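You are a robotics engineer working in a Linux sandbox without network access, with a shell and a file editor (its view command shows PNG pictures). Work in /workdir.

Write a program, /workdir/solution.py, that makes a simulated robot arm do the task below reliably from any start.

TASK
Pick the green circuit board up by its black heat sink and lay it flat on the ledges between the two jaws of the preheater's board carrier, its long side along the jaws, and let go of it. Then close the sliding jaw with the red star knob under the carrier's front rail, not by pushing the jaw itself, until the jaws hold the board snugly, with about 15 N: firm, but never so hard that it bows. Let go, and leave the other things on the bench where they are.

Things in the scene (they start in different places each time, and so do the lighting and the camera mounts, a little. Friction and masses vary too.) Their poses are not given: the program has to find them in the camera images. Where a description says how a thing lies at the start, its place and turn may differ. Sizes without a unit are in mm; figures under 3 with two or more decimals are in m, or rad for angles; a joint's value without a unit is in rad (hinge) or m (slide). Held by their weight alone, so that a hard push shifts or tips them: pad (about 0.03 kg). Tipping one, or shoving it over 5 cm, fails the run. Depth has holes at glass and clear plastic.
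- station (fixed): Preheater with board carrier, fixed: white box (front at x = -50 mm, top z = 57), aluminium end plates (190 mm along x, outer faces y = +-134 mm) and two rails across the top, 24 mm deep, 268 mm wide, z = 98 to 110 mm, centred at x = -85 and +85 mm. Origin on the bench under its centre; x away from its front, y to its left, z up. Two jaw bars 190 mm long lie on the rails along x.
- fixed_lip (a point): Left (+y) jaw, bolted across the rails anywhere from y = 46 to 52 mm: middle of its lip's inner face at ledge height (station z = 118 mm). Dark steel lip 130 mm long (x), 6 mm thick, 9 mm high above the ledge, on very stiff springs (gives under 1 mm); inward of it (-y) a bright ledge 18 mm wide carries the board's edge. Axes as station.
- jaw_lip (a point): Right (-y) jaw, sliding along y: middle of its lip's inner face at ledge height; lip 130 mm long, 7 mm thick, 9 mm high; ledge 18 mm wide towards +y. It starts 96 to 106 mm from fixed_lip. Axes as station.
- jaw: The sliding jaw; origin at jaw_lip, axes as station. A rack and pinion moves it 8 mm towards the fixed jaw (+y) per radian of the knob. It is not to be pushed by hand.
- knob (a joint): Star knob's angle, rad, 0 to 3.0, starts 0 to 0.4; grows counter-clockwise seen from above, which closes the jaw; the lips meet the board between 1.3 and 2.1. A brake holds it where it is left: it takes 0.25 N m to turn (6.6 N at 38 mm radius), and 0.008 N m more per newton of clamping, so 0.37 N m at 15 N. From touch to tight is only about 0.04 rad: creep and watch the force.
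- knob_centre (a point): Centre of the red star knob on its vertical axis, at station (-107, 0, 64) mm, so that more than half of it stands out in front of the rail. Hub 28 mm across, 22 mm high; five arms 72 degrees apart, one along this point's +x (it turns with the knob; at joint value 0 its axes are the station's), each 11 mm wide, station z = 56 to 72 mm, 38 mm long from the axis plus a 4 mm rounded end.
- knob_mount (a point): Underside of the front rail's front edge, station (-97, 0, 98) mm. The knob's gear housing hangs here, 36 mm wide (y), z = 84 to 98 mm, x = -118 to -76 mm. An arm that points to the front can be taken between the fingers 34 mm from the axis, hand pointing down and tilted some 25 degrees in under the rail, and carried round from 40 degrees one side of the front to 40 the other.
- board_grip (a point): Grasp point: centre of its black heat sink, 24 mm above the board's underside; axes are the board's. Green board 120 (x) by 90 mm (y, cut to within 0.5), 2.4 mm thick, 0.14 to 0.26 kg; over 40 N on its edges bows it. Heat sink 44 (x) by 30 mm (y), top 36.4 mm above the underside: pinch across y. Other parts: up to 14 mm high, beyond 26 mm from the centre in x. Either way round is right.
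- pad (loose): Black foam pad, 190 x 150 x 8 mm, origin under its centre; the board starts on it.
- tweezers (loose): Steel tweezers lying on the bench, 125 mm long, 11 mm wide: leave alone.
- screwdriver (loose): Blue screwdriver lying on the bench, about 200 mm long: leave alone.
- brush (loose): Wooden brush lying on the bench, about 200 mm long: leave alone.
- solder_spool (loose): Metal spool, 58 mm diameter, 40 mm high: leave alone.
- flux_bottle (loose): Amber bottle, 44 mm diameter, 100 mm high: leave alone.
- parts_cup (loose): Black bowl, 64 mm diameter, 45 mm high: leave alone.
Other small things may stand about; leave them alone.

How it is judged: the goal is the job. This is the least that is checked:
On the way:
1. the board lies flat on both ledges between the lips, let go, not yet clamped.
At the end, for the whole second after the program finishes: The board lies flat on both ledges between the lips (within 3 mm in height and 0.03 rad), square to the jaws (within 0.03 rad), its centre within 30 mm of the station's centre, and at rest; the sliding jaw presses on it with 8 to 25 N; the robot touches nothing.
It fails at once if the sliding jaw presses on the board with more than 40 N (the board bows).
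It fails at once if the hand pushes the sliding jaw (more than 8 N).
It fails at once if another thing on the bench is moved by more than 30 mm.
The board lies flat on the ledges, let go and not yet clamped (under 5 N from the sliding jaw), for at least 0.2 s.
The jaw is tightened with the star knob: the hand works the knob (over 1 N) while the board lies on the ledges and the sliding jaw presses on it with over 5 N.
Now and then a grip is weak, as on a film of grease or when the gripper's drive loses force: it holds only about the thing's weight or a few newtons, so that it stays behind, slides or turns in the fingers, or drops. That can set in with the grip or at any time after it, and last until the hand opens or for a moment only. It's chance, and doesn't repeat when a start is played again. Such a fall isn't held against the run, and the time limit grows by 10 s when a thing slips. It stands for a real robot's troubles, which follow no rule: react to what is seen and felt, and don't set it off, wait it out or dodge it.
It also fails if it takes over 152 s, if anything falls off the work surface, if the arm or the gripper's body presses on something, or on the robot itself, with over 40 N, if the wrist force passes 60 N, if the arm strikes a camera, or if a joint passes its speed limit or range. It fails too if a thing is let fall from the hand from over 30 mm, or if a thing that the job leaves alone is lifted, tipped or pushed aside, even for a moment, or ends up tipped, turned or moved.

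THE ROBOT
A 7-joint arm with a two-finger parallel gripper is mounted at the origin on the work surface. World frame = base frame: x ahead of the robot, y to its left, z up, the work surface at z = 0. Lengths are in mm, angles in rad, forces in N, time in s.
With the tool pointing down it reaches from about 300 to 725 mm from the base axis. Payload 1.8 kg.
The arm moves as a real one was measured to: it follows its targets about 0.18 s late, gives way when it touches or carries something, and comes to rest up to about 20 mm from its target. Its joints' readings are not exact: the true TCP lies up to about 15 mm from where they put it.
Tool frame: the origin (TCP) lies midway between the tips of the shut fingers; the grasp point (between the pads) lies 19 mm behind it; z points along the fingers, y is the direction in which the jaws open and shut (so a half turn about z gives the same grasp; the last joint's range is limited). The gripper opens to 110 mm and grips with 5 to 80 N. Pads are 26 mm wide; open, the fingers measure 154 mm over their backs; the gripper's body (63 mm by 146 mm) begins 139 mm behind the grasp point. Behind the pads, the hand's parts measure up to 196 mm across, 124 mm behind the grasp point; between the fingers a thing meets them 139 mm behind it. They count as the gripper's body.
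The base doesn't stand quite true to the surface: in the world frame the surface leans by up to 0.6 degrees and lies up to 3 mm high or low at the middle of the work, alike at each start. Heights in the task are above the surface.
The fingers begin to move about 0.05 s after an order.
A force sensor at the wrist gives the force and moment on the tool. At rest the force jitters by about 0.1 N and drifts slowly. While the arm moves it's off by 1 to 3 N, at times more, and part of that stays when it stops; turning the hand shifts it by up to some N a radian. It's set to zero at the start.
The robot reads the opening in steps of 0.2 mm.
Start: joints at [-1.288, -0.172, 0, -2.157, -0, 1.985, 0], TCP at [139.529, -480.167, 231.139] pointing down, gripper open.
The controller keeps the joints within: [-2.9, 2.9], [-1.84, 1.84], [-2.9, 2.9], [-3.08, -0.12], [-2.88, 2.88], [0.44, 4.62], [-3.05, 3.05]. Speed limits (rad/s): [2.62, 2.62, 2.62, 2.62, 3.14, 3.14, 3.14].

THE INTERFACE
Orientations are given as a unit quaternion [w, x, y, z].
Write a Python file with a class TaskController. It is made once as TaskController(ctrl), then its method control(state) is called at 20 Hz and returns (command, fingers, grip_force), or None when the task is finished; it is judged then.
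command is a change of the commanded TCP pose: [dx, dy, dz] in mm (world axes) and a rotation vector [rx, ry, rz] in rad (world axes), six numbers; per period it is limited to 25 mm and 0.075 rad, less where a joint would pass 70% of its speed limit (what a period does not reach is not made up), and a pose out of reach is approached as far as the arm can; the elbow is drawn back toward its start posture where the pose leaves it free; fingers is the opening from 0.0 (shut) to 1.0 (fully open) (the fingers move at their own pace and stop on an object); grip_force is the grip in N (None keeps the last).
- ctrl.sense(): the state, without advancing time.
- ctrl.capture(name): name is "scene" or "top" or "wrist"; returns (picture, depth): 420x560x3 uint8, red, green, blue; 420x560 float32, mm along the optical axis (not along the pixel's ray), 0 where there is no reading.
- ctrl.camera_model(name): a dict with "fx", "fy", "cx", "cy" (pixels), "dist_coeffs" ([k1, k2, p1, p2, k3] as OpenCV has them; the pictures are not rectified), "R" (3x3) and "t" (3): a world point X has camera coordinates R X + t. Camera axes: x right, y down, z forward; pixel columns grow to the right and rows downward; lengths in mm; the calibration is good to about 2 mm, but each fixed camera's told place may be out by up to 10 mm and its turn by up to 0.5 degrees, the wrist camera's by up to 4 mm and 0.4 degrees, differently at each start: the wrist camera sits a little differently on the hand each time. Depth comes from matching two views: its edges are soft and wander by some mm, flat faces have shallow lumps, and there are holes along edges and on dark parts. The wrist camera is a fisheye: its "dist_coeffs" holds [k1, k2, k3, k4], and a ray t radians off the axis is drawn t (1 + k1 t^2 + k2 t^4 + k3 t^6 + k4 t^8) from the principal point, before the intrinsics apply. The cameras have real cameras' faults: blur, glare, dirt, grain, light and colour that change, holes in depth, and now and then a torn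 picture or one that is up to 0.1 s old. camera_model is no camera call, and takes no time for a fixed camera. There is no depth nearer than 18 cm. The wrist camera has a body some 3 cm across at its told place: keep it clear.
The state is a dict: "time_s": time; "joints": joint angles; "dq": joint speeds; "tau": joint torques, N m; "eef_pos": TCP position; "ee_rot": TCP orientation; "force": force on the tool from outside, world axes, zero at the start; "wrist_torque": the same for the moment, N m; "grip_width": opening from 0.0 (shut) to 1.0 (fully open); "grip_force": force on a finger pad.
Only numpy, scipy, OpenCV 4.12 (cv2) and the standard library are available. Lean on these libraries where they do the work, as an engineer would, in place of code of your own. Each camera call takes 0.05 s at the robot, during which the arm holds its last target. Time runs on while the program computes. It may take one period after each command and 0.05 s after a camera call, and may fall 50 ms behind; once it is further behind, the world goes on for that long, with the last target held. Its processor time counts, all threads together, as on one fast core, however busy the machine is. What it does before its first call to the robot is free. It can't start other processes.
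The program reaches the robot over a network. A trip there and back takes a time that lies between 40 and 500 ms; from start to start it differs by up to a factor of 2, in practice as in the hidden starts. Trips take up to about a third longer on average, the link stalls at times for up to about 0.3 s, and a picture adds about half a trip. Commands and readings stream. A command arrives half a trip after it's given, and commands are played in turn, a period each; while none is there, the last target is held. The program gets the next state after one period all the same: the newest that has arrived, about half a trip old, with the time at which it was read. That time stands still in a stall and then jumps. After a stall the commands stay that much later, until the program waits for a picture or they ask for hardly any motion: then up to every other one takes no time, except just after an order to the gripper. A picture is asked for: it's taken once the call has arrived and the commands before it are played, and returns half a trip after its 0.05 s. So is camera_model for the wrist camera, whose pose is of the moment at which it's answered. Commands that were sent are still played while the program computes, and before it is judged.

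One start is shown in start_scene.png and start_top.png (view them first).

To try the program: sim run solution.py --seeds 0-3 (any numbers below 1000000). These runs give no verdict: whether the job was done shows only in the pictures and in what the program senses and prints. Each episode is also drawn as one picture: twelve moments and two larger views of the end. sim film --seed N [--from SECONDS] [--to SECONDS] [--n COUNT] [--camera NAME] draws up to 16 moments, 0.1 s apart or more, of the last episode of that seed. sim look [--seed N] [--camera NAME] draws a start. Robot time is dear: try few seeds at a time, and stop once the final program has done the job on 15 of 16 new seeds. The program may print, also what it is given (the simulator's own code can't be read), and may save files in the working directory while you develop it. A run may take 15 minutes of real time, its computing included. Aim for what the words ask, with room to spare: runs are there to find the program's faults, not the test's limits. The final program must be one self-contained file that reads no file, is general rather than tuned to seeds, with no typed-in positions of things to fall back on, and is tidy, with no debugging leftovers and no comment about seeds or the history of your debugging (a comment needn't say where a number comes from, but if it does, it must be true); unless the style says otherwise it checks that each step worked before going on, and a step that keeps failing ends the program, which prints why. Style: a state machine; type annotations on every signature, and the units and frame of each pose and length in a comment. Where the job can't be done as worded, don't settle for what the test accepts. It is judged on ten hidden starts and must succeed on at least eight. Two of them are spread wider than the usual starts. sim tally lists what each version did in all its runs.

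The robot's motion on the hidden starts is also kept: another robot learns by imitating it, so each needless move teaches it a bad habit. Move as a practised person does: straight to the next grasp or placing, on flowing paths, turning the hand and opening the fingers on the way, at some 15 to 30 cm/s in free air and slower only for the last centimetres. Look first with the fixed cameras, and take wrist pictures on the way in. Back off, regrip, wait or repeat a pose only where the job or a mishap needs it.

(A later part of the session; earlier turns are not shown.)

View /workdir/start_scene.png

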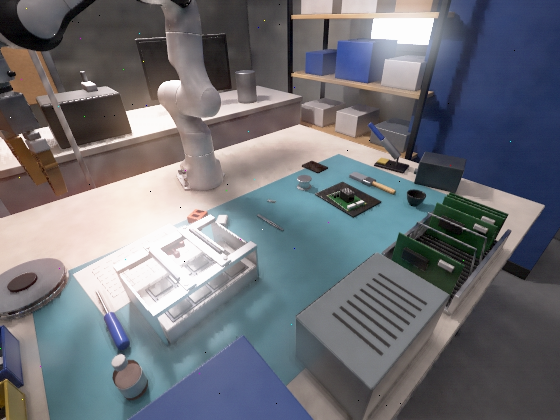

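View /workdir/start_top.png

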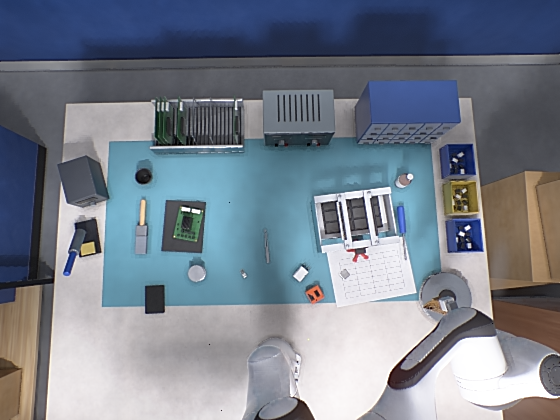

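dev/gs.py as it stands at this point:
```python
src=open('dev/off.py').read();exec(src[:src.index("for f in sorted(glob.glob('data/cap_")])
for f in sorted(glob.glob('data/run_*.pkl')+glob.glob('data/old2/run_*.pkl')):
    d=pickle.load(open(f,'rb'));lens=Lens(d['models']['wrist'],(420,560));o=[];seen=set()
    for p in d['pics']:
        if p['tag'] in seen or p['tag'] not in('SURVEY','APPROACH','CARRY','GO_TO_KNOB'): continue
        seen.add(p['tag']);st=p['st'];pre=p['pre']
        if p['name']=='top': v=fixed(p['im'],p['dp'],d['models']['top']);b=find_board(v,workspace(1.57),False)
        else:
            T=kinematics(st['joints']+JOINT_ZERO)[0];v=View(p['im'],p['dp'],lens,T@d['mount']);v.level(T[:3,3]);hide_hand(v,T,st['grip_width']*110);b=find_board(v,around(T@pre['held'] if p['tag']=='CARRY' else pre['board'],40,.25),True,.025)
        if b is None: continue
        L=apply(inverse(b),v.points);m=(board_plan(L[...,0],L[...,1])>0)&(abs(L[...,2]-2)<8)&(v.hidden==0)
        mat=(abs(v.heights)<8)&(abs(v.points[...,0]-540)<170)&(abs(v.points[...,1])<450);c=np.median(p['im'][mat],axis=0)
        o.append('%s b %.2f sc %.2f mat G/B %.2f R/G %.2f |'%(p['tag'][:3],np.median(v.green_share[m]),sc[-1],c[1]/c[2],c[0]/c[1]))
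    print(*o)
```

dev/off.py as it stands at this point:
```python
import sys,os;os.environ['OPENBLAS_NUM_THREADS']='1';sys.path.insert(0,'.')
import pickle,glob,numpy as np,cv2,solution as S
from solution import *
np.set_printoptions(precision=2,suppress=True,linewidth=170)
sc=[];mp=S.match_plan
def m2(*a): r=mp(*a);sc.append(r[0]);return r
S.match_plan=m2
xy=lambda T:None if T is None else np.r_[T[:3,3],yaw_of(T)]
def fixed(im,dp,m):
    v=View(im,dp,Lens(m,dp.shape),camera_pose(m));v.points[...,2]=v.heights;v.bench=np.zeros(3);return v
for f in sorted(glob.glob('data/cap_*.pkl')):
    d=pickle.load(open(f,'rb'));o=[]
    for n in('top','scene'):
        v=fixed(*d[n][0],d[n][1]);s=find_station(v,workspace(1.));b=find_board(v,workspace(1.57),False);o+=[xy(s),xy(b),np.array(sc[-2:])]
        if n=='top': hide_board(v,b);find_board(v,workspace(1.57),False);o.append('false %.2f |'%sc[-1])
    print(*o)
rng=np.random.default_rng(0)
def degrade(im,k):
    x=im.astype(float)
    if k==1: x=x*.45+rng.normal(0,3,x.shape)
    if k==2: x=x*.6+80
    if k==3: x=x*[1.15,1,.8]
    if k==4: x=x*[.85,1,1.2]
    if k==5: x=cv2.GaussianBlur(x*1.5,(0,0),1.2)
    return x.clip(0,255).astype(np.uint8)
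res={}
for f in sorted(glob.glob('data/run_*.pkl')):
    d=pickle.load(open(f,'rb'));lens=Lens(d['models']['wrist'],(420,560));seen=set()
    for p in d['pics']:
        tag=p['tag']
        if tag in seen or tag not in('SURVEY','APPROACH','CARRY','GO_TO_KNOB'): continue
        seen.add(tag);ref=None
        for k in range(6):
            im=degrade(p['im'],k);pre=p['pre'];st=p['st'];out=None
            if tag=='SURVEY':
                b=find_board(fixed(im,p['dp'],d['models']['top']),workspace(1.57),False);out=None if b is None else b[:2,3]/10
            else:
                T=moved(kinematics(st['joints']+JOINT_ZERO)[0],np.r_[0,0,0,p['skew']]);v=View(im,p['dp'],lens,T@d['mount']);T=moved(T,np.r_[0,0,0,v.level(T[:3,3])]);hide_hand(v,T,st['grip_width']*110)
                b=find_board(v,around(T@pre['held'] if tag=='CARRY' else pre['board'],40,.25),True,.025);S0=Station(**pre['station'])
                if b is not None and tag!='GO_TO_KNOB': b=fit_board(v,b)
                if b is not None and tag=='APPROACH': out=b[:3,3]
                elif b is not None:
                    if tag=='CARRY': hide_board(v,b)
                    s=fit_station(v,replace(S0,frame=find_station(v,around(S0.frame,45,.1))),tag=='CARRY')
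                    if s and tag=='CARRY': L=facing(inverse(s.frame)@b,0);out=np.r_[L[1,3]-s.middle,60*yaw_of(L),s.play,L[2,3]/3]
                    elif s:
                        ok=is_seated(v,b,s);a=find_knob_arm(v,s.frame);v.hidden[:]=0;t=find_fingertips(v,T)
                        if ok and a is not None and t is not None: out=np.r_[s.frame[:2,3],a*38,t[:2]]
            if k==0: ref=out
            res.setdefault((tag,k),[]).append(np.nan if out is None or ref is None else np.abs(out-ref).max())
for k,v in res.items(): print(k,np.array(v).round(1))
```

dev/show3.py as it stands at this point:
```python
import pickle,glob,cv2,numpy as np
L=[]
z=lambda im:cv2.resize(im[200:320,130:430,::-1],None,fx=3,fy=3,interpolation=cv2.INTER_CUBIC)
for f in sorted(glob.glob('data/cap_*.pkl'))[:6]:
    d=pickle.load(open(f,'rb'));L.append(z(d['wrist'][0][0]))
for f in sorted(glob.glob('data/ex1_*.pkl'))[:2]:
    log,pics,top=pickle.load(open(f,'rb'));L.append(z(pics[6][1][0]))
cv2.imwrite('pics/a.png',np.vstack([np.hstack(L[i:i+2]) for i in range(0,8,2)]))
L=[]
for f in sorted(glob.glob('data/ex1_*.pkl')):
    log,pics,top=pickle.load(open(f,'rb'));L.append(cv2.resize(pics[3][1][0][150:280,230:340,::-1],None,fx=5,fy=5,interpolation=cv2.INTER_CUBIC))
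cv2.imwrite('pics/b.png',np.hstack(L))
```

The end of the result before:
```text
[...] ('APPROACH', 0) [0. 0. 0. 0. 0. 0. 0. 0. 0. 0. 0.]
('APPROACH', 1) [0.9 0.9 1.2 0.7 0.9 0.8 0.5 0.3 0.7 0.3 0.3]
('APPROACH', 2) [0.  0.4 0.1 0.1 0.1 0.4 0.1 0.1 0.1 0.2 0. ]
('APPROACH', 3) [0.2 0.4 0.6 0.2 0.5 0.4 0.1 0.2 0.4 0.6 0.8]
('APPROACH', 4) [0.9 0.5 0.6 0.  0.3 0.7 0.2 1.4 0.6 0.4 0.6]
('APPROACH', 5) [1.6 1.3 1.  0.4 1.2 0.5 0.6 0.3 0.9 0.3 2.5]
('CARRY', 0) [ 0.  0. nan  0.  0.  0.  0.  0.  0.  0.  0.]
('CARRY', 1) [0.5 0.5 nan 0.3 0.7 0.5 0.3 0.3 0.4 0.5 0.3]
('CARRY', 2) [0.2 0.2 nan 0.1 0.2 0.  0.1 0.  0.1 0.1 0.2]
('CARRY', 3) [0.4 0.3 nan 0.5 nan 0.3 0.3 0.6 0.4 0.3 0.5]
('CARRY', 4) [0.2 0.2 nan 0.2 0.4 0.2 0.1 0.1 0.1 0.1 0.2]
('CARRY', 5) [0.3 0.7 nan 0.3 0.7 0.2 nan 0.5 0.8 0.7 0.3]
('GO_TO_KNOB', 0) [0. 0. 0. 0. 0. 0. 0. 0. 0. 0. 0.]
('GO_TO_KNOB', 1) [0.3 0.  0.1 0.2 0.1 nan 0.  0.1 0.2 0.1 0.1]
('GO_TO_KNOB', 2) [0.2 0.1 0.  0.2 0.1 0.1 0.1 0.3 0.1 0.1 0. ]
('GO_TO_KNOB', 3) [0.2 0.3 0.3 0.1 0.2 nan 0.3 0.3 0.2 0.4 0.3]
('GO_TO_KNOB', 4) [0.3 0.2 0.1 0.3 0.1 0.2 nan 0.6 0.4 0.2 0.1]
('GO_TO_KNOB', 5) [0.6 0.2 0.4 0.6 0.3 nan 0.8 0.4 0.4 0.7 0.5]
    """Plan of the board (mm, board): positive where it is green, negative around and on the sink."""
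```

```bash
cd /workdir; cat > dev/off2.py <<'E'
src=open('dev/off.py').read();exec(src[:src.index("for f in sorted(glob.glob('data/cap_")]);exec(src[src.index('rng='):src.index('res={}')])
fe=S.fit_edges;M=[]
def f2(*a): r=fe(*a);M.append(''.join('x' if m else '.' for m in r[1]));return r
S.fit_edges=f2;F=sorted(glob.glob('data/run_*.pkl'));ims=[]
for i,tag,k in((5,'GO_TO_KNOB',0),(5,'GO_TO_KNOB',1),(5,'GO_TO_KNOB',3),(6,'GO_TO_KNOB',4),(2,'CARRY',0),(4,'CARRY',3),(6,'CARRY',5)):
    d=pickle.load(open(F[i],'rb'));lens=Lens(d['models']['wrist'],(420,560));p=[p for p in d['pics'] if p['tag']==tag][0];M.clear()
    im=degrade(p['im'],k);pre=p['pre'];st=p['st'];ims.append(cv2.resize(im[80:300,160:400,::-1],None,fx=2,fy=2))
    T=moved(kinematics(st['joints']+JOINT_ZERO)[0],np.r_[0,0,0,p['skew']]);v=View(im,p['dp'],lens,T@d['mount']);T=moved(T,np.r_[0,0,0,v.level(T[:3,3])]);hide_hand(v,T,st['grip_width']*110)
    b=find_board(v,around(T@pre['held'] if tag=='CARRY' else pre['board'],40,.25),True,.025);S0=Station(**pre['station']);print(F[i],tag,k,xy(b),sc[-1])
    if tag=='CARRY' and b is not None:
        b=fit_board(v,b)
        if b is not None: hide_board(v,b)
    s=fit_station(v,replace(S0,frame=find_station(v,around(S0.frame,45,.1))),tag=='CARRY');print('  st',s and (xy(s.frame),s.fixed_lip,s.jaw_lip))
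    if s and tag!='CARRY': print('  ',is_seated(v,b,s),find_knob_arm(v,s.frame));v.hidden[:]=0;print('  ',find_fingertips(v,T))
    print('  ',M)
ims.append(ims[0]*0);cv2.imwrite('pics/a.png',np.vstack([np.hstack(ims[:4]),np.hstack(ims[4:])]))
E
python3 dev/off2.py
```

View /workdir/pics/a.png

```text
data/run_20932.pkl GO_TO_KNOB 0 [ 512.09 -312.78  121.8    -0.17] 0.2692580819129944
  st (array([ 523.11, -311.67,    2.89,   -0.17]), np.float64(47.850493734204505), np.float64(-52.806084383127235))
   True -0.3476793357743976
   [-0.42  0.66  0.  ]
   ['xxx.xxxx..xxxxxxxxx...xxxxxxxx...xxx', 'xxxxxxxxx..x']
data/run_20932.pkl GO_TO_KNOB 1 [ 512.09 -312.78  121.91   -0.17] 0.17210257053375244
  st (array([ 522.4 , -311.77,    3.48,   -0.17]), np.float64(47.850493734204505), np.float64(-52.806084383127235))
   True -0.35884205089561166
   None
   ['xxx.xxxx.xxxxxxxxxx...xxxxxxxx...xxx', 'xxxxxx..x...']
data/run_20932.pkl GO_TO_KNOB 3 [ 512.09 -312.78  121.74   -0.17] 0.21692679822444916
  st (array([ 523.04, -311.64,    2.88,   -0.17]), np.float64(47.850493734204505), np.float64(-52.806084383127235))
   True -0.3476301084679415
   None
   ['xxx.xxxx.xxxxxxxxxx...xxxxxxxx...xxx', 'xxxxxxx.....']
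data/run_20967.pkl GO_TO_KNOB 4 [534.29 356.63 116.7   -0.18] 0.24745166301727295
  st (array([566.56, 351.23,  -2.11,  -0.18]), np.float64(51.313044294226344), np.float64(-53.85682405202083))
   False None
   [ 1.27 -3.67  0.  ]
   ['xxxxxxxxxxxxxxxxxxxxxxxxxxxxx.xxxxxx', 'xxxxxxxxxxxx']
data/run_19795.pkl CARRY 0 None 0.003657161956652999
  st (array([ 575.82, -174.28,    2.55,   -0.06]), np.float64(47.526689050784455), np.float64(-54.2001375565657))
   ['............x.....xxxxxxxxxxxxxxxxxx.....xxxxxxxxx....xxxxxxxxxx']
data/run_20264.pkl CARRY 3 [541.6  249.14 159.01   0.04] 0.0988946333527565
  st (array([607.52, 246.4 ,  -1.36,  -0.06]), np.float64(47.7634482052267), np.float64(-52.83296927484649))
   ['xxxxxxxxxxxx..........................xx', '............xxxxxxxxxxxxxxxxxxxxxxxx.......xxxxxxx.......xxxxxxx']
data/run_20967.pkl CARRY 5 [524.37 363.91 160.51  -0.16] 0.12994195520877838
  st None
   ['x.xxxxxxxxxxxx......................xxxx', '............xx........xxxxxxxx...xxx.........xxxxx.........xxxxx']
```

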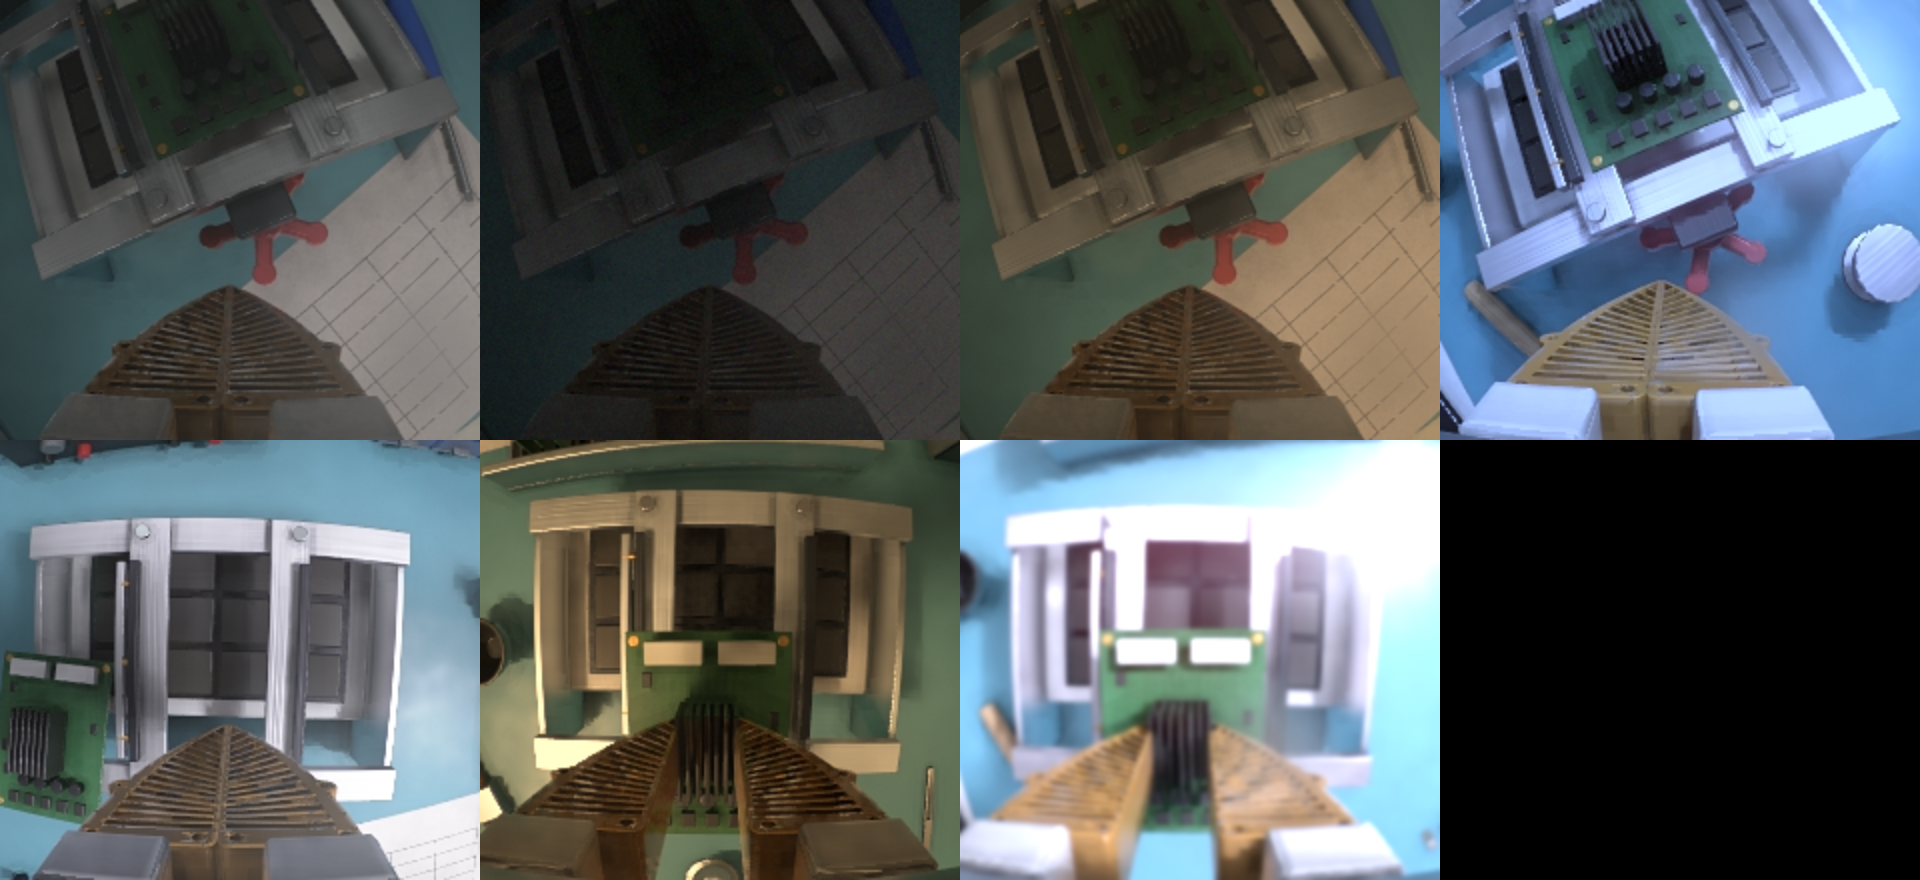

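```bash
cd /workdir && wc -l solution.py && sed -n 1,620p solution.py
```

```bash
cd /workdir && sed -n 620,1260p solution.py
```

```bash
cd /workdir && cat dev/off.py; ls dev data; sim tally
```

```text
1232 solution.py
"""Lay the circuit board in the preheater's carrier and clamp it with the star knob.

Units: mm, rad, N, s; moments in N m. A pose is a 4x4 matrix (rotation, translation in mm).
Frames:
  world    the robot's base frame, as the joint readings put it
  tool     origin at the TCP, z along the fingers, y along the opening, camera on the +x side
  station  origin on the bench under the preheater's centre, x away from its front, z up
  board    origin at the centre of the board's underside, x along its long side, z up
The joint readings err by an amount that depends on the posture, so each target is measured
again with the wrist camera a few centimetres before it is reached.
"""
from __future__ import annotations

import math
from collections import deque
from collections.abc import Callable, Generator
from dataclasses import dataclass, replace
from enum import Enum, auto
from functools import cached_property
from typing import Any

import cv2
import numpy as np
from scipy import ndimage, optimize
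from scipy.spatial.transform import Rotation

Array = np.ndarray
Pose = np.ndarray

# Board: lengths in mm, board frame.
BOARD_HALF_LENGTH, BOARD_HALF_WIDTH, BOARD_THICKNESS = 60.0, 45.0, 2.4
SINK_HALF_LENGTH, SINK_HALF_WIDTH, SINK_TOP = 22.0, 15.0, 36.4

# Station: lengths in mm, station frame.
RAIL_INNER_X, RAIL_OUTER_X, RAIL_END_Y, RAIL_TOP = 73.0, 97.0, 134.0, 110.0
LEDGE_Z, LEDGE_WIDTH, LIP_HEIGHT = 118.0, 18.0, 9.0
FIXED_LIP_Y, JAW_LIP_Y = 49.0, -53.0    # middle of each lip's range at the start
KNOB_X, KNOB_TOP = -107.0, 72.0
ARM_END_RADIUS, ARM_END_SIZE = 33.0, 7.5    # knob axis to an arm's round end; that end's radius
ARM_PITCH = 2 * math.pi / 5                 # rad between the knob's arms
JAW_PER_RAD = 8.0                           # mm of jaw travel per rad of the knob

# Hand: lengths in mm, tool frame.
FINGER_HALF_WIDTH = 13.0    # along x
FULL_OPENING = 110.0
FINGER_TAPER = 0.45         # a finger's thickness per mm behind its tip


# ---------------------------------------------------------------------------------- geometry

def pose(position: Any = (0, 0, 0), rotvec: Any = (0, 0, 0)) -> Pose:
    """Pose from a position (mm) and a rotation vector (rad), both in the parent frame."""
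    matrix = np.eye(4)
    matrix[:3, :3] = cv2.Rodrigues(np.asarray(rotvec, float))[0]
    matrix[:3, 3] = position
    return matrix


def moved(start: Pose, change: Array) -> Pose:
    """`start` shifted by change[:3] (mm) and turned in place by change[3:] (rad), world axes."""
    result = pose(rotvec=change[3:]) @ start
    result[:3, 3] = start[:3, 3] + change[:3]
    return result


def difference(end: Pose, start: Pose) -> Array:
    """The change (mm, rad; world axes) for which moved(start, change) is `end`."""
    turn = Rotation.from_matrix(end[:3, :3] @ start[:3, :3].T).as_rotvec()
    return np.r_[end[:3, 3] - start[:3, 3], turn]


def apply(frame: Pose, points: Any) -> Array:
    """Points (mm) given in `frame`, expressed in its parent frame."""
    return np.asarray(points, float) @ frame[:3, :3].T + frame[:3, 3]


def inverse(frame: Pose) -> Pose:
    return np.linalg.inv(frame)


def yaw_of(frame: Pose) -> float:
    """Heading (rad) of the frame's x axis about its parent's z axis."""
    return math.atan2(frame[1, 0], frame[0, 0])


def tilt_of(frame: Pose) -> float:
    """Angle (rad) between the frame's z axis and its parent's."""
    return math.acos(min(1.0, frame[2, 2]))


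def facing(board: Pose, heading: float) -> Pose:
    """The board's pose, or that pose half turned, whichever is nearer to `heading` (rad)."""
    if math.cos(yaw_of(board) - heading) >= 0:
        return board
    return board @ pose(rotvec=(0, 0, math.pi))


def fit_plane(points: Array, tolerances: tuple[float, ...]) -> Array:
    """(a, b, c) of z = a x + b y + c (mm), dropping outliers beyond each tolerance in turn."""
    design = np.c_[points[:, :2], np.ones(len(points))]
    keep = np.ones(len(points), bool)
    for tolerance in (*tolerances, math.inf):
        plane = np.linalg.lstsq(design[keep], points[keep, 2], rcond=None)[0]
        keep = np.abs(design @ plane - points[:, 2]) < tolerance
    return plane


# -------------------------------------------------------------------------------- perception

def camera_pose(model: dict[str, Any]) -> Pose:
    """Camera in world."""
    return inverse(np.block([[model["R"], np.c_[model["t"]]], [0, 0, 0, 1]]))


class Lens:
    """A camera's intrinsics: projection, and the ray of each pixel."""

    def __init__(self, model: dict[str, Any], shape: tuple[int, int]) -> None:
        self.matrix = np.array([[model["fx"], 0, model["cx"]], [0, model["fy"], model["cy"]],
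                                [0, 0, 1]])
        self.distortion = np.asarray(model["dist_coeffs"], float)
        self.library = cv2.fisheye if len(self.distortion) == 4 else cv2
        pixels = np.indices(shape)[::-1].reshape(2, -1).T.astype(float)
        slopes = self.library.undistortPoints(pixels[:, None].copy(), self.matrix, self.distortion)
        # Camera frame, scaled to z = 1.
        self.rays = np.dstack([slopes.reshape(*shape, 2), np.ones(shape)]).astype(np.float32)

    def project(self, points: Array) -> Array:
        """Pixels (column, row) of points in the camera frame (mm)."""
        pixels, _ = self.library.projectPoints(points.reshape(-1, 1, 3), np.zeros(3), np.zeros(3),
                                               self.matrix, self.distortion)
        return pixels.reshape(*points.shape[:-1], 2)


class View:
    """One picture with its depth, and the measures of colour that the task needs."""

    def __init__(self, picture: Array, depth: Array, lens: Lens, camera: Pose) -> None:
        self.lens = lens
        self.camera = camera    # camera in world
        self.depth = depth      # mm along the optical axis
        red, green, blue = cv2.split(cv2.GaussianBlur(picture.astype(np.float32), (0, 0), 0.6))
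        self.metal = red        # aluminium is bright in red; the mat and the heater are not
        self.red_share = (red - np.maximum(green, blue)) / (red + 10)
        self.amber = red - blue
        # The light's colour varies: scale blue so that the bench just fails to count as green.
        on_bench = np.abs(self.heights) < 8
        balance = np.median((green / (blue + 1))[on_bench]) / 0.97 if on_bench.any() else 1.0
        self.green = green - np.maximum(red, blue * balance)
        self.green_share = self.green / (green + 10)
        self.hidden = np.zeros(depth.shape, np.uint8)

    def project(self, points: Array) -> Array:
        """Pixels (column, row) of points in the world frame (mm)."""
        return self.lens.project(apply(inverse(self.camera), points))

    def hide(self, corners: Array) -> None:
        """Rule out the pixels behind the convex body with these corners (mm, world)."""
        share = np.linspace(0, 1, 5)[:, None, None, None]
        pixels = self.project((corners[:, None] * share + corners * (1 - share)).reshape(-1, 3))
        hull = cv2.convexHull(np.round(pixels).astype(np.int32))
        cv2.fillConvexPoly(self.hidden, hull, 1)

    @cached_property
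    def points(self) -> Array:
        """Each pixel's point (mm, world); small holes are bridged, the others are NaN."""
        holes = self.depth <= 0
        gap, nearest = ndimage.distance_transform_edt(holes, return_indices=True)
        depth = np.where(gap <= 2, self.depth[tuple(nearest)], np.nan)
        return apply(self.camera, self.lens.rays * depth[..., None])

    @cached_property
    def bench(self) -> Array:
        """(a, b, c) of the work surface z = a x + b y + c (mm, world)."""
        points = self.points[::3, ::3].reshape(-1, 3)
        near = np.linalg.norm(points[:, :2] - self.camera[:2, 3], axis=1) < 500
        return fit_plane(points[near & (np.abs(points[:, 2]) < 35)], (15, 8, 5, 4))

    @cached_property
    def heights(self) -> Array:
        """Each pixel's height above the work surface (mm)."""
        return self.points[..., 2] - self.points[..., :2] @ self.bench[:2] - self.bench[2]

    def level(self, pivot: Array) -> Array:
        """Turn the camera about `pivot` (mm, world) until the bench is level; the turn (rad)."""
        turn = np.array([-self.bench[1], self.bench[0], 0])
        change = pose(pivot, turn) @ pose(-pivot)
        height = apply(change, (*pivot[:2], self.bench @ (*pivot[:2], 1)))[2]
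        self.camera, self.points = change @ self.camera, apply(change, self.points)
        self.bench = np.array([0, 0, height])
        return turn


def sample(image: Array, pixels: Array) -> Array:
    """The image interpolated at pixels (column, row)."""
    return ndimage.map_coordinates(image, [pixels[..., 1], pixels[..., 0]], order=1,
                                   mode="nearest")


@dataclass(frozen=True)
class Region:
    """Where to search for a thing."""
    centre: Array    # mm, world x and y
    reach: Array     # mm, half sizes along world x and y
    yaws: Array      # rad, world
    cell: float      # mm


def match_plan(points: Array, values: Array, shape: Callable[[Array, Array], Array],
               radius: float, region: Region) -> tuple[float, Pose]:
    """Correlate a plan view of valued points (mm, world) with shape(x, y), of `radius` (mm).

    Returns the best correlation and the shape's pose (world, z = 0).
    """
    half = math.ceil(radius / region.cell)
    extent = np.ceil(region.reach / region.cell).astype(int) + half
    bins = [c + (np.arange(-n, n + 2) - 0.5) * region.cell for c, n in zip(region.centre, extent)]
    total, count = (cv2.GaussianBlur(np.histogram2d(*points[:, :2].T, bins, weights=w)[0],
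                                     (0, 0), 0.7) for w in (values, None))
    plan = (total / (count + 0.05)).astype(np.float32)
    x, y = (np.indices((2 * half + 1,) * 2) - half) * region.cell
    best = (-1.0, pose())
    for yaw in region.yaws:
        c, s = math.cos(yaw), math.sin(yaw)
        template = shape(c * x + s * y, c * y - s * x).astype(np.float32)
        scores = cv2.matchTemplate(plan, template, cv2.TM_CCORR) / np.abs(template).sum()
        _, score, _, (column, row) = cv2.minMaxLoc(scores)
        if score > best[0]:
            place = region.centre + (np.array([row, column]) + half - extent) * region.cell
            best = (score, pose((*place, 0), (0, 0, yaw)))
    return best


def carrier_plan(x: Array, y: Array) -> Array:
    """Plan of the carrier (mm, station): positive on rails and jaws, negative beside them."""
    rails = (np.abs(x) > RAIL_INNER_X) & (np.abs(x) < RAIL_OUTER_X) & (np.abs(y) < RAIL_END_Y)
    jaws = (np.abs(x) < RAIL_OUTER_X) & (np.abs(np.abs(y) - 48) < 14)
    around = (np.abs(x) < RAIL_OUTER_X + 16) & (np.abs(y) < RAIL_END_Y + 16)
    slot = (np.abs(x) < RAIL_INNER_X) & (np.abs(y) < 40)    # the board may lie here
    return np.where(rails | jaws, 1.0, -0.5 * around) * ~slot


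def board_plan(x: Array, y: Array) -> Array:
    """Plan of the board (mm, board): positive where it is green, negative around and on the sink."""
    board = (np.abs(x) < BOARD_HALF_LENGTH) & (np.abs(y) < BOARD_HALF_WIDTH)
    sink = (np.abs(x) < SINK_HALF_LENGTH) & (np.abs(y) < SINK_HALF_WIDTH)
    around = (np.abs(x) < BOARD_HALF_LENGTH + 16) & (np.abs(y) < BOARD_HALF_WIDTH + 16)
    return np.where(board & ~sink, 1.0, -1.0 * around)


def find_station(view: View, region: Region) -> Pose | None:
    """Rough pose (world) of the station, from the heights of its rails and jaws."""
    seen = (view.heights < LEDGE_Z + 20) & (view.hidden == 0)
    high = np.where(view.heights[seen] > RAIL_TOP - 18, 1.0, -1.0)
    score, station = match_plan(view.points[seen], high, carrier_plan, 190, region)
    station[2, 3] = view.bench @ (*station[:2, 3], 1)
    return station if score > 0.2 else None


def green_face(view: View, board: Pose) -> Array:
    """The greenest points seen over the outline of `board` (world), in its frame (mm)."""
    seen = (view.heights < LEDGE_Z + 60) & (view.hidden == 0)
    local, share = apply(inverse(board), view.points[seen]), view.green_share[seen]
    inside = (np.abs(local[:, :2]) < (BOARD_HALF_LENGTH - 3, BOARD_HALF_WIDTH - 3)).all(axis=1)
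    if not inside.any():
        return local[inside]
    return local[inside & (share > max(0.03, 0.55 * np.percentile(share[inside], 85)))]


def find_board(view: View, region: Region, tilted: bool, least_score: float = 0.1) -> Pose | None:
    """Rough pose (world) of the board, from its green face; level unless `tilted`."""
    seen = (view.heights < LEDGE_Z + 60) & (view.hidden == 0)
    green = np.clip(view.green_share[seen] / 0.15, 0, 1)
    score, board = match_plan(view.points[seen], green, board_plan, 98, region)
    face = green_face(view, board)
    if score < least_score or len(face) < 50:
        return None
    a, b, z = fit_plane(face, (15, 8, 5)) if tilted else (0, 0, np.median(face[:, 2]))
    return board @ pose((0, 0, z - BOARD_THICKNESS), (math.atan(b), -math.atan(a), 0))


def pieces(start: Any, end: Any, inward: Any, count: int) -> Array:
    """An edge cut into `count` pieces: each one's two ends and a point on its bright side (mm)."""
    cuts = np.linspace(start, end, count + 1)
    return np.stack([cuts[:-1], cuts[1:], (cuts[:-1] + cuts[1:]) / 2 + inward], axis=1)


def find_edges(view: View, channel: Array, edges: Array, reach: float) -> tuple[Array, ...]:
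    """Search `reach` pixels to each side of the edge pieces (mm, world) for a step in `channel`.

    Returns each piece's found pixel, its normal in the picture and a weight from 0 to 1.
    """
    start, end, inner = view.project(edges).transpose(1, 0, 2)
    middle, along = (start + end) / 2, end - start
    normal = along[:, ::-1] * (1, -1) / np.linalg.norm(along, axis=1, keepdims=True)
    normal *= np.sign(np.sum(normal * (inner - middle), axis=1, keepdims=True))
    across = np.arange(-reach, reach + 0.1, 0.25)
    grid = (middle[:, None, None] + across[:, None, None] * normal[:, None, None]
            + np.linspace(-0.5, 0.5, 9)[:, None] * along[:, None, None])
    slope = ndimage.gaussian_filter1d(sample(channel, grid).mean(axis=2), 2, order=1,
                                      mode="nearest")
    peak = np.argmax(slope * (1 - 0.4 * (across / reach) ** 2), axis=1)
    visible = ~sample(view.hidden, grid).any(axis=(1, 2))
    strength = slope[np.arange(len(peak)), peak].clip(0) * visible
    typical = np.median(strength[visible]) if visible.any() else 0.0
    weight = np.minimum(strength / max(typical, 0.3), 1.0)
    return middle + across[peak, None] * normal, normal, weight


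def softened(residuals: Array, scale: float) -> Array:
    """Residuals whose squares are the Cauchy loss: those far beyond `scale` count for little."""
    return np.sign(residuals) * scale * np.sqrt(np.log1p((residuals / scale) ** 2))


def fit_edges(view: View, channel: Array, model: Callable[[Array], Array], spread: Array,
              reaches: tuple[float, ...], extra: Callable[[Array], Array] | None = None
< truncated lines 318-326 >
...found) * normal, axis=1)

    def residuals(x: Array) -> Array:
        tempered = softened(misses(x), reach / 4) * weight / 0.4
        return np.concatenate([tempered, x / spread, extra(x) if extra else []])

    x = np.zeros(len(spread))
    for reach in reaches:
        found, normal, weight = find_edges(view, channel, model(x), reach)
        x = optimize.least_squares(residuals, x, x_scale=spread, ftol=1e-3, max_nfev=12).x
    return x, (np.abs(misses(x)) < 1.0) & (weight > 0.25)


@dataclass(frozen=True)
class Station:
    frame: Pose                      # station in world
    fixed_lip: float = FIXED_LIP_Y   # mm, station y
    jaw_lip: float = JAW_LIP_Y       # mm, station y

    @property
    def middle(self) -> float:
        """Midway between the lips (mm, station y)."""
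        return (self.fixed_lip + self.jaw_lip) / 2

    @property
    def play(self) -> float:
        """Room (mm) on each side of a board that lies midway between the lips."""
        return (self.fixed_lip - self.jaw_lip) / 2 - BOARD_HALF_WIDTH


def fit_station(view: View, guess: Station, with_ledges: bool) -> Station | None:
    """The station's exact pose from its rails' edges; `with_ledges`, the lips' places too."""
    eye = apply(inverse(guess.frame), view.camera[:3, 3])
    rails = []
    for side in (-1, 1):
        for x, outward in ((side * RAIL_OUTER_X, side), (side * RAIL_INNER_X, -side)):
            if (eye[0] - x) * outward < 0:    # an edge whose flank is out of sight is sharp
                rails += [pieces((x, y0, RAIL_TOP), (x, y1, RAIL_TOP), (-outward, 0, 0), 4)
                          for y0, y1 in ((-124, -78), (-22, 22), (78, 124))]
        for y in (-RAIL_END_Y, RAIL_END_Y):
            rails.append(pieces((side * (RAIL_INNER_X + 3), y, RAIL_TOP),
                                (side * (RAIL_OUTER_X - 3), y, RAIL_TOP), (0, -np.sign(y), 0), 3))
    ledges = [pieces((-70, y, LEDGE_Z - 2), (70, y, LEDGE_Z - 2), (0, np.sign(y), 0), 14)
              for y in (guess.fixed_lip - LEDGE_WIDTH, guess.jaw_lip + LEDGE_WIDTH)]
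    rails = np.concatenate(rails)
    pivot = pose((0, 0, LEDGE_Z))

    def frame(x: Array) -> Pose:
        return guess.frame @ pivot @ pose(x[:3], x[3:6]) @ inverse(pivot)

    def model(x: Array) -> Array:
        shifted = [ledge + (0, shift, 0) for ledge, shift in zip(ledges, x[6:])]
        return apply(frame(x), np.concatenate([rails, *shifted]))

    spread = np.array([5, 5, 4, 0.006, 0.006, 0.03] + [4, 4] * with_ledges)
    x, met = fit_edges(view, view.metal, model, spread, (7, 4, 2.5))
    if met[:len(rails)].sum() < 14:
        return None
    if not with_ledges:
        return replace(guess, frame=frame(x))
    if met[len(rails):].reshape(2, -1).sum(axis=1).min() < 3:
        return None
    station = Station(frame(x), guess.fixed_lip + x[6], guess.jaw_lip + x[7])
    plausible = abs(station.fixed_lip - FIXED_LIP_Y) < 5 and 2 < station.play < 9
    return station if plausible else None


def fit_board(view: View, guess: Pose) -> Pose | None:
    """The board's exact pose (world) from its outline and the depth of its green face."""
    corners = np.array([(1, 1), (1, -1), (-1, -1), (-1, 1), (1, 1)])
    corners = np.c_[corners * (BOARD_HALF_LENGTH, BOARD_HALF_WIDTH), [BOARD_THICKNESS] * 5]
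    outline = np.concatenate([pieces(a, b, -(a + b) * (0.01, 0.01, 0), 12)[1:-1]
                              for a, b in zip(corners, corners[1:])])
    face = green_face(view, guess)
    if len(face) < 200:
        return None
    face = face[::len(face) // 200]

    def model(x: Array) -> Array:
        return apply(guess @ pose(x[:3], x[3:]), outline)

    def off_face(x: Array) -> Array:
        """Depth may be off as a whole by more than it is lumpy, so its mean counts for little."""
        height = apply(inverse(pose(x[:3], x[3:])), face)[:, 2] - BOARD_THICKNESS
        return np.r_[softened(height - np.median(height), 3) / 3, np.median(height) / 3]

    spread = np.array([6, 6, 6, 0.06, 0.06, 0.08])
    x, met = fit_edges(view, view.green, model, spread, (8, 4, 2.5), off_face)
    if np.sort(met.reshape(4, -1).sum(axis=1))[1] < 3:    # three sides must be seen
        return None
    return guess @ pose(x[:3], x[3:])


def find_knob_arm(view: View, station: Pose) -> float | None:
    """Bearing (rad, counter-clockwise from the station's front) of the arm to be pushed.

    That is the arm with the most room ahead of it that the fingers can still get behind.
    """
    first = -0.75
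    bearings = first + np.arange(0, ARM_PITCH, 0.01)
    along, aside = np.meshgrid(np.linspace(22, 39, 8), np.linspace(-6, 6, 7))
    scores = np.zeros(len(bearings))
    for arm in (-1, 0, 1):
        angle = (bearings + arm * ARM_PITCH)[:, None]
        x = KNOB_X - along.ravel() * np.cos(angle) + aside.ravel() * np.sin(angle)
        y = -along.ravel() * np.sin(angle) - aside.ravel() * np.cos(angle)
        pixels = view.project(apply(station, np.dstack([x, y, np.full_like(x, KNOB_TOP - 6)])))
        scores += np.clip(sample(view.red_share, pixels) / 0.2, 0, 1).mean(axis=1)
    if scores.max() - scores.min() < 0.6:
        return None
    excess = np.clip(scores - (scores.max() + scores.min()) / 2, 0, None)
    phase = np.angle(np.sum(excess * np.exp(5j * bearings))) / 5
    return first + (phase - first) % ARM_PITCH


def find_fingertips(view: View, tool: Pose) -> Array | None:
    """Where the shut fingers' tips are seen (mm, tool frame): the error of the camera's mount."""
    backs = np.concatenate([
        pieces(*[(FINGER_HALF_WIDTH, side * FINGER_TAPER * z, -z) for z in (12, 52)],
               (0, -side, 0), 6) for side in (-1, 1)])

    def model(x: Array) -> Array:
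        return apply(tool, backs + (*x, 0))

    x, met = fit_edges(view, view.amber, model, np.array([4.0, 4.0]), (6, 3))
    return np.r_[x, 0] if met.reshape(2, -1).sum(axis=1).min() >= 3 else None


def hide_hand(view: View, tool: Pose, opening: float) -> None:
    """Rule out the pixels behind the fingers (`opening` in mm) and the hand; `tool` in world."""
    margin = 4.0
    width = FINGER_HALF_WIDTH + margin
    for side in (-1, 1):
        view.hide(apply(tool, [(x, side * (opening / 2 + y), -z) for x in (-width, width)
                               for z in (0, 110) for y in (-margin, margin + FINGER_TAPER * z)]))
    view.hide(apply(tool, [(x, y, -155) for x in (-30, 35) for y in (-80, 80)]))


def hide_board(view: View, board: Pose) -> None:
    """Rule out the pixels behind the board (pose in world) and its parts."""
    view.hide(apply(board, [(x * (BOARD_HALF_LENGTH + 2), y * (BOARD_HALF_WIDTH + 2), z)
                            for x in (-1, 1) for y in (-1, 1) for z in (0, 4)]))


def around(frame: Pose, reach: float, turn: float) -> Region:
    """Region within `reach` (mm) and `turn` (rad) of a pose (world)."""
    yaws = yaw_of(frame) + np.linspace(-turn, turn, 2 * max(3, round(turn / 0.08)) + 1)
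    return Region(frame[:2, 3], np.full(2, reach), yaws, 3.0 if reach < 100 else 4.0)


def workspace(turn: float) -> Region:
    """All of the bench that is within reach in front of the robot, and yaws to +-`turn` (rad)."""
    return Region(np.array([500.0, 0]), np.array([250.0, 520]), np.arange(-turn, turn, 0.06), 5.0)


def lies_flat(view: View, board: Pose) -> bool:
    """Whether the board (pose in world, from a levelled view's depth) is level at ledge height."""
    return abs(board[2, 3] - view.bench[2] - LEDGE_Z) < 3.5 and tilt_of(board) < 0.03


def is_seated(view: View, board: Pose, station: Station) -> bool:
    """Whether the board (pose in world) lies flat on both ledges, between the lips."""
    local = facing(inverse(station.frame) @ board, 0)
    return (lies_flat(view, board) and abs(local[0, 3]) < 22 and abs(yaw_of(local)) < 0.2
            and abs(local[1, 3] - station.middle) < station.play + 5)


# ------------------------------------------------------------------------------------ motion

UP = np.array([0, 0, 1.0])
PERIOD = 0.05          # s
SERVO_LAG = 0.2        # s from a target's arrival to the arm following it
MM_AND_RAD = np.repeat([1000.0, 1.0], 3)    # scales a motion in m and rad

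# Each link's a (mm), d (mm) and alpha (rad), modified Denavit-Hartenberg.
LINKS = [(0, 333, 0), (0, 0, -math.pi / 2), (0, 316, math.pi / 2), (82.5, 0, math.pi / 2),
         (-82.5, 384, -math.pi / 2), (0, 0, math.pi / 2), (88, 0, math.pi / 2)]
TOOL_LENGTH = 348.3          # mm from the last joint's frame to the TCP
JOINT_ZERO = np.array([9, 10.5, -1, 2.5, 27, -8, -3]) / 1000    # rad, calibrated: true less read
JOINT_STIFFNESS = np.array([40.0, 30, 50, 25, 35, 25, 10])    # N m per rad
HAND_STIFFNESS = np.repeat([400.0, 15.0], 3)                  # N per m; N m per rad
SPRING_BEHIND_TCP = 241.0    # mm along the tool's axis to where HAND_STIFFNESS acts
JOINT_FRICTION = np.array([0.76, 1.15, 0.7, 0.95, 0.85, 0.65, 0.5])    # N m
JOINT_SAG = np.array([0, 0.69, 0, -0.58, 0, -0.35, 0])    # N m of gravity left to the springs
HAND_SAG = 3.2               # N of the hand's weight left to the springs
ELBOW_RETURN = np.array([0, 0, 0.65, 0, 0.4, 0, 0])    # per s: the controller's pull towards zero


def rounded_path(corners: list[Array], radius: float) -> Array:
    """Points (mm) along a polyline whose corners are cut off within `radius` (mm)."""
    points = [corners[0]]
    share = np.linspace(0, 1, 25)[:, None]
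    for index, corner in enumerate(corners[1:-1], 1):
        ends = []
        for other in (index - 1, index + 1):
            leg = corners[other] - corner
            most = 1.0 if other in (0, len(corners) - 1) else 0.5
            ends.append(corner + leg * min(most, radius / (np.linalg.norm(leg) + 1e-6)))
        points.extend((1 - share) ** 2 * ends[0] + 2 * share * (1 - share) * corner
                      + share ** 2 * ends[1])
    return np.array([*points, corners[-1]])


def trajectory(start: Pose, end: Pose, via: list[Array], speed: float, radius: float = 120,
               turn_within: tuple[float, float] = (0, 1)) -> list[Pose]:
    """A pose (world) per period, from rest to rest past the points `via` (mm), at `speed` (mm/s).

    The hand turns during the share `turn_within` of the time.
    """
    path = rounded_path([start[:3, 3], *via, end[:3, 3]], radius)
    travelled = np.r_[0, np.cumsum(np.linalg.norm(np.diff(path, axis=0), axis=1))]
    turn = difference(end, start)[3:]
    ramp = 0.6    # s to speed up, and again to slow down
    duration = max(travelled[-1] / speed + ramp, 2 * ramp * min(1, math.sqrt(travelled[-1] / 40)),
                   1.5 * np.linalg.norm(turn) / (turn_within[1] - turn_within[0]), 4 * PERIOD)
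    times = np.linspace(0, duration, math.ceil(duration / PERIOD) + 1)[1:]
    pace = np.sin(np.clip(np.minimum(times, duration + PERIOD - times) / ramp, 0, 1) * math.pi / 2)
    done = np.cumsum(pace ** 2) / np.sum(pace ** 2)
    positions = np.array([np.interp(done * travelled[-1], travelled, axis) for axis in path.T]).T
    turned = np.interp(times / duration, turn_within, (0, 1))
    return [moved(start, np.r_[position - start[:3, 3], turn * share ** 2 * (3 - 2 * share)])
            for position, share in zip(positions, turned)]


def kinematics(joints: Array) -> tuple[Pose, Array]:
    """The TCP's pose (world), and its motion (m, rad; world) per rad of each joint (6x7)."""
    frame, frames = np.eye(4), []
    for (a, d, alpha), angle in zip(LINKS, joints):
        frame = frame @ pose((a, 0, 0), (alpha, 0, 0)) @ pose((0, 0, d), (0, 0, angle))
        frames.append(frame)
    tcp = frame @ pose((0, 0, TOOL_LENGTH))
    axes, origins = np.array(frames)[:, :3, 2], np.array(frames)[:, :3, 3]
    return tcp, np.vstack([np.cross(axes, tcp[:3, 3] - origins).T / 1000, axes.T])


class Arm:
    """Makes the soft, late arm follow a goal.

    The arm acts as a spring between its target and the hand. The target sent leads the goal by
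    the stretch that gravity, the joints' friction and the expected load take, and by an offset
    that is learnt from the miss that remains.
    """

    def __init__(self, state: dict[str, Any]) -> None:
        self.skew = np.zeros(3)       # rad, world: the hand's turn beyond what the joints tell
        self.offset = np.zeros(6)     # mm, rad; world
        self.sliding = np.zeros(7)    # each joint's expected friction, -1 to 1
        self.load = np.zeros(3)       # N, world: the force that the hand is to exert
        self.lag = 0.6                # s from giving a goal to reading that the arm is there
        self.running = 0              # periods since the arm last stood for a picture
        self.read(state)
        self.goal = self.pose         # TCP in world
        self.target = self.reported   # TCP as the robot counts it
        self.history = deque([(self.goal, self.offset)] * 40, maxlen=40)

    def read(self, state: dict[str, Any]) -> None:
        self.state = state
        turn = Rotation.from_quat(state["ee_rot"], scalar_first=True).as_rotvec()
        self.reported = pose(state["eef_pos"], turn)         # TCP as the robot counts it
        tcp, self.jacobian = kinematics(state["joints"] + JOINT_ZERO)
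        self.pose = moved(tcp, np.r_[0, 0, 0, self.skew])    # TCP in world
        self.force = np.asarray(state["force"], float)       # N, world, on the tool
        self.opening = state["grip_width"] * FULL_OPENING    # mm

    @property
    def speed(self) -> float:
        """The TCP's speed (mm/s)."""
        return 1000 * float(np.linalg.norm(self.jacobian[:3] @ self.state["dq"]))

    def correct_skew(self, turn: Array) -> None:
        """The arm is at rest, its hand turned by `turn` (rad, world) more than was thought."""
        self.skew = self.skew + turn
        self.goal = moved(self.goal, np.r_[0, 0, 0, turn])
        self.read(self.state)
        self.history.extend([(self.goal, self.offset)] * self.history.maxlen)
        self.running = 0

    def compliance(self) -> Array:
        """How far the TCP gives (mm, rad; world) per N m at each joint (6x7)."""
        at_flange = self.jacobian.copy()
        at_flange[:3] += np.cross(at_flange[3:].T, -SPRING_BEHIND_TCP / 1000 * self.pose[:3, 2]).T
        stiffness = np.diag(JOINT_STIFFNESS) + at_flange.T @ (HAND_STIFFNESS[:, None] * at_flange)
        return MM_AND_RAD[:, None] * self.jacobian @ np.linalg.inv(stiffness)

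    def give(self, direction: Array) -> float:
        """How far the TCP gives (mm per N) along a unit direction (world)."""
        return float(direction @ self.compliance()[:3] @ self.jacobian[:3].T @ direction)

    def mend(self, axes: Array) -> Array:
        """Learn from the miss along `axes` (6x6); returns the part of it (mm, rad) that counts.

        The miss is that to the nearest goal of about a lag ago. It tells little at speed, or
        before the arm has got going again after a picture.
        """
        self.running += 1
        age = round(self.lag / PERIOD)
```

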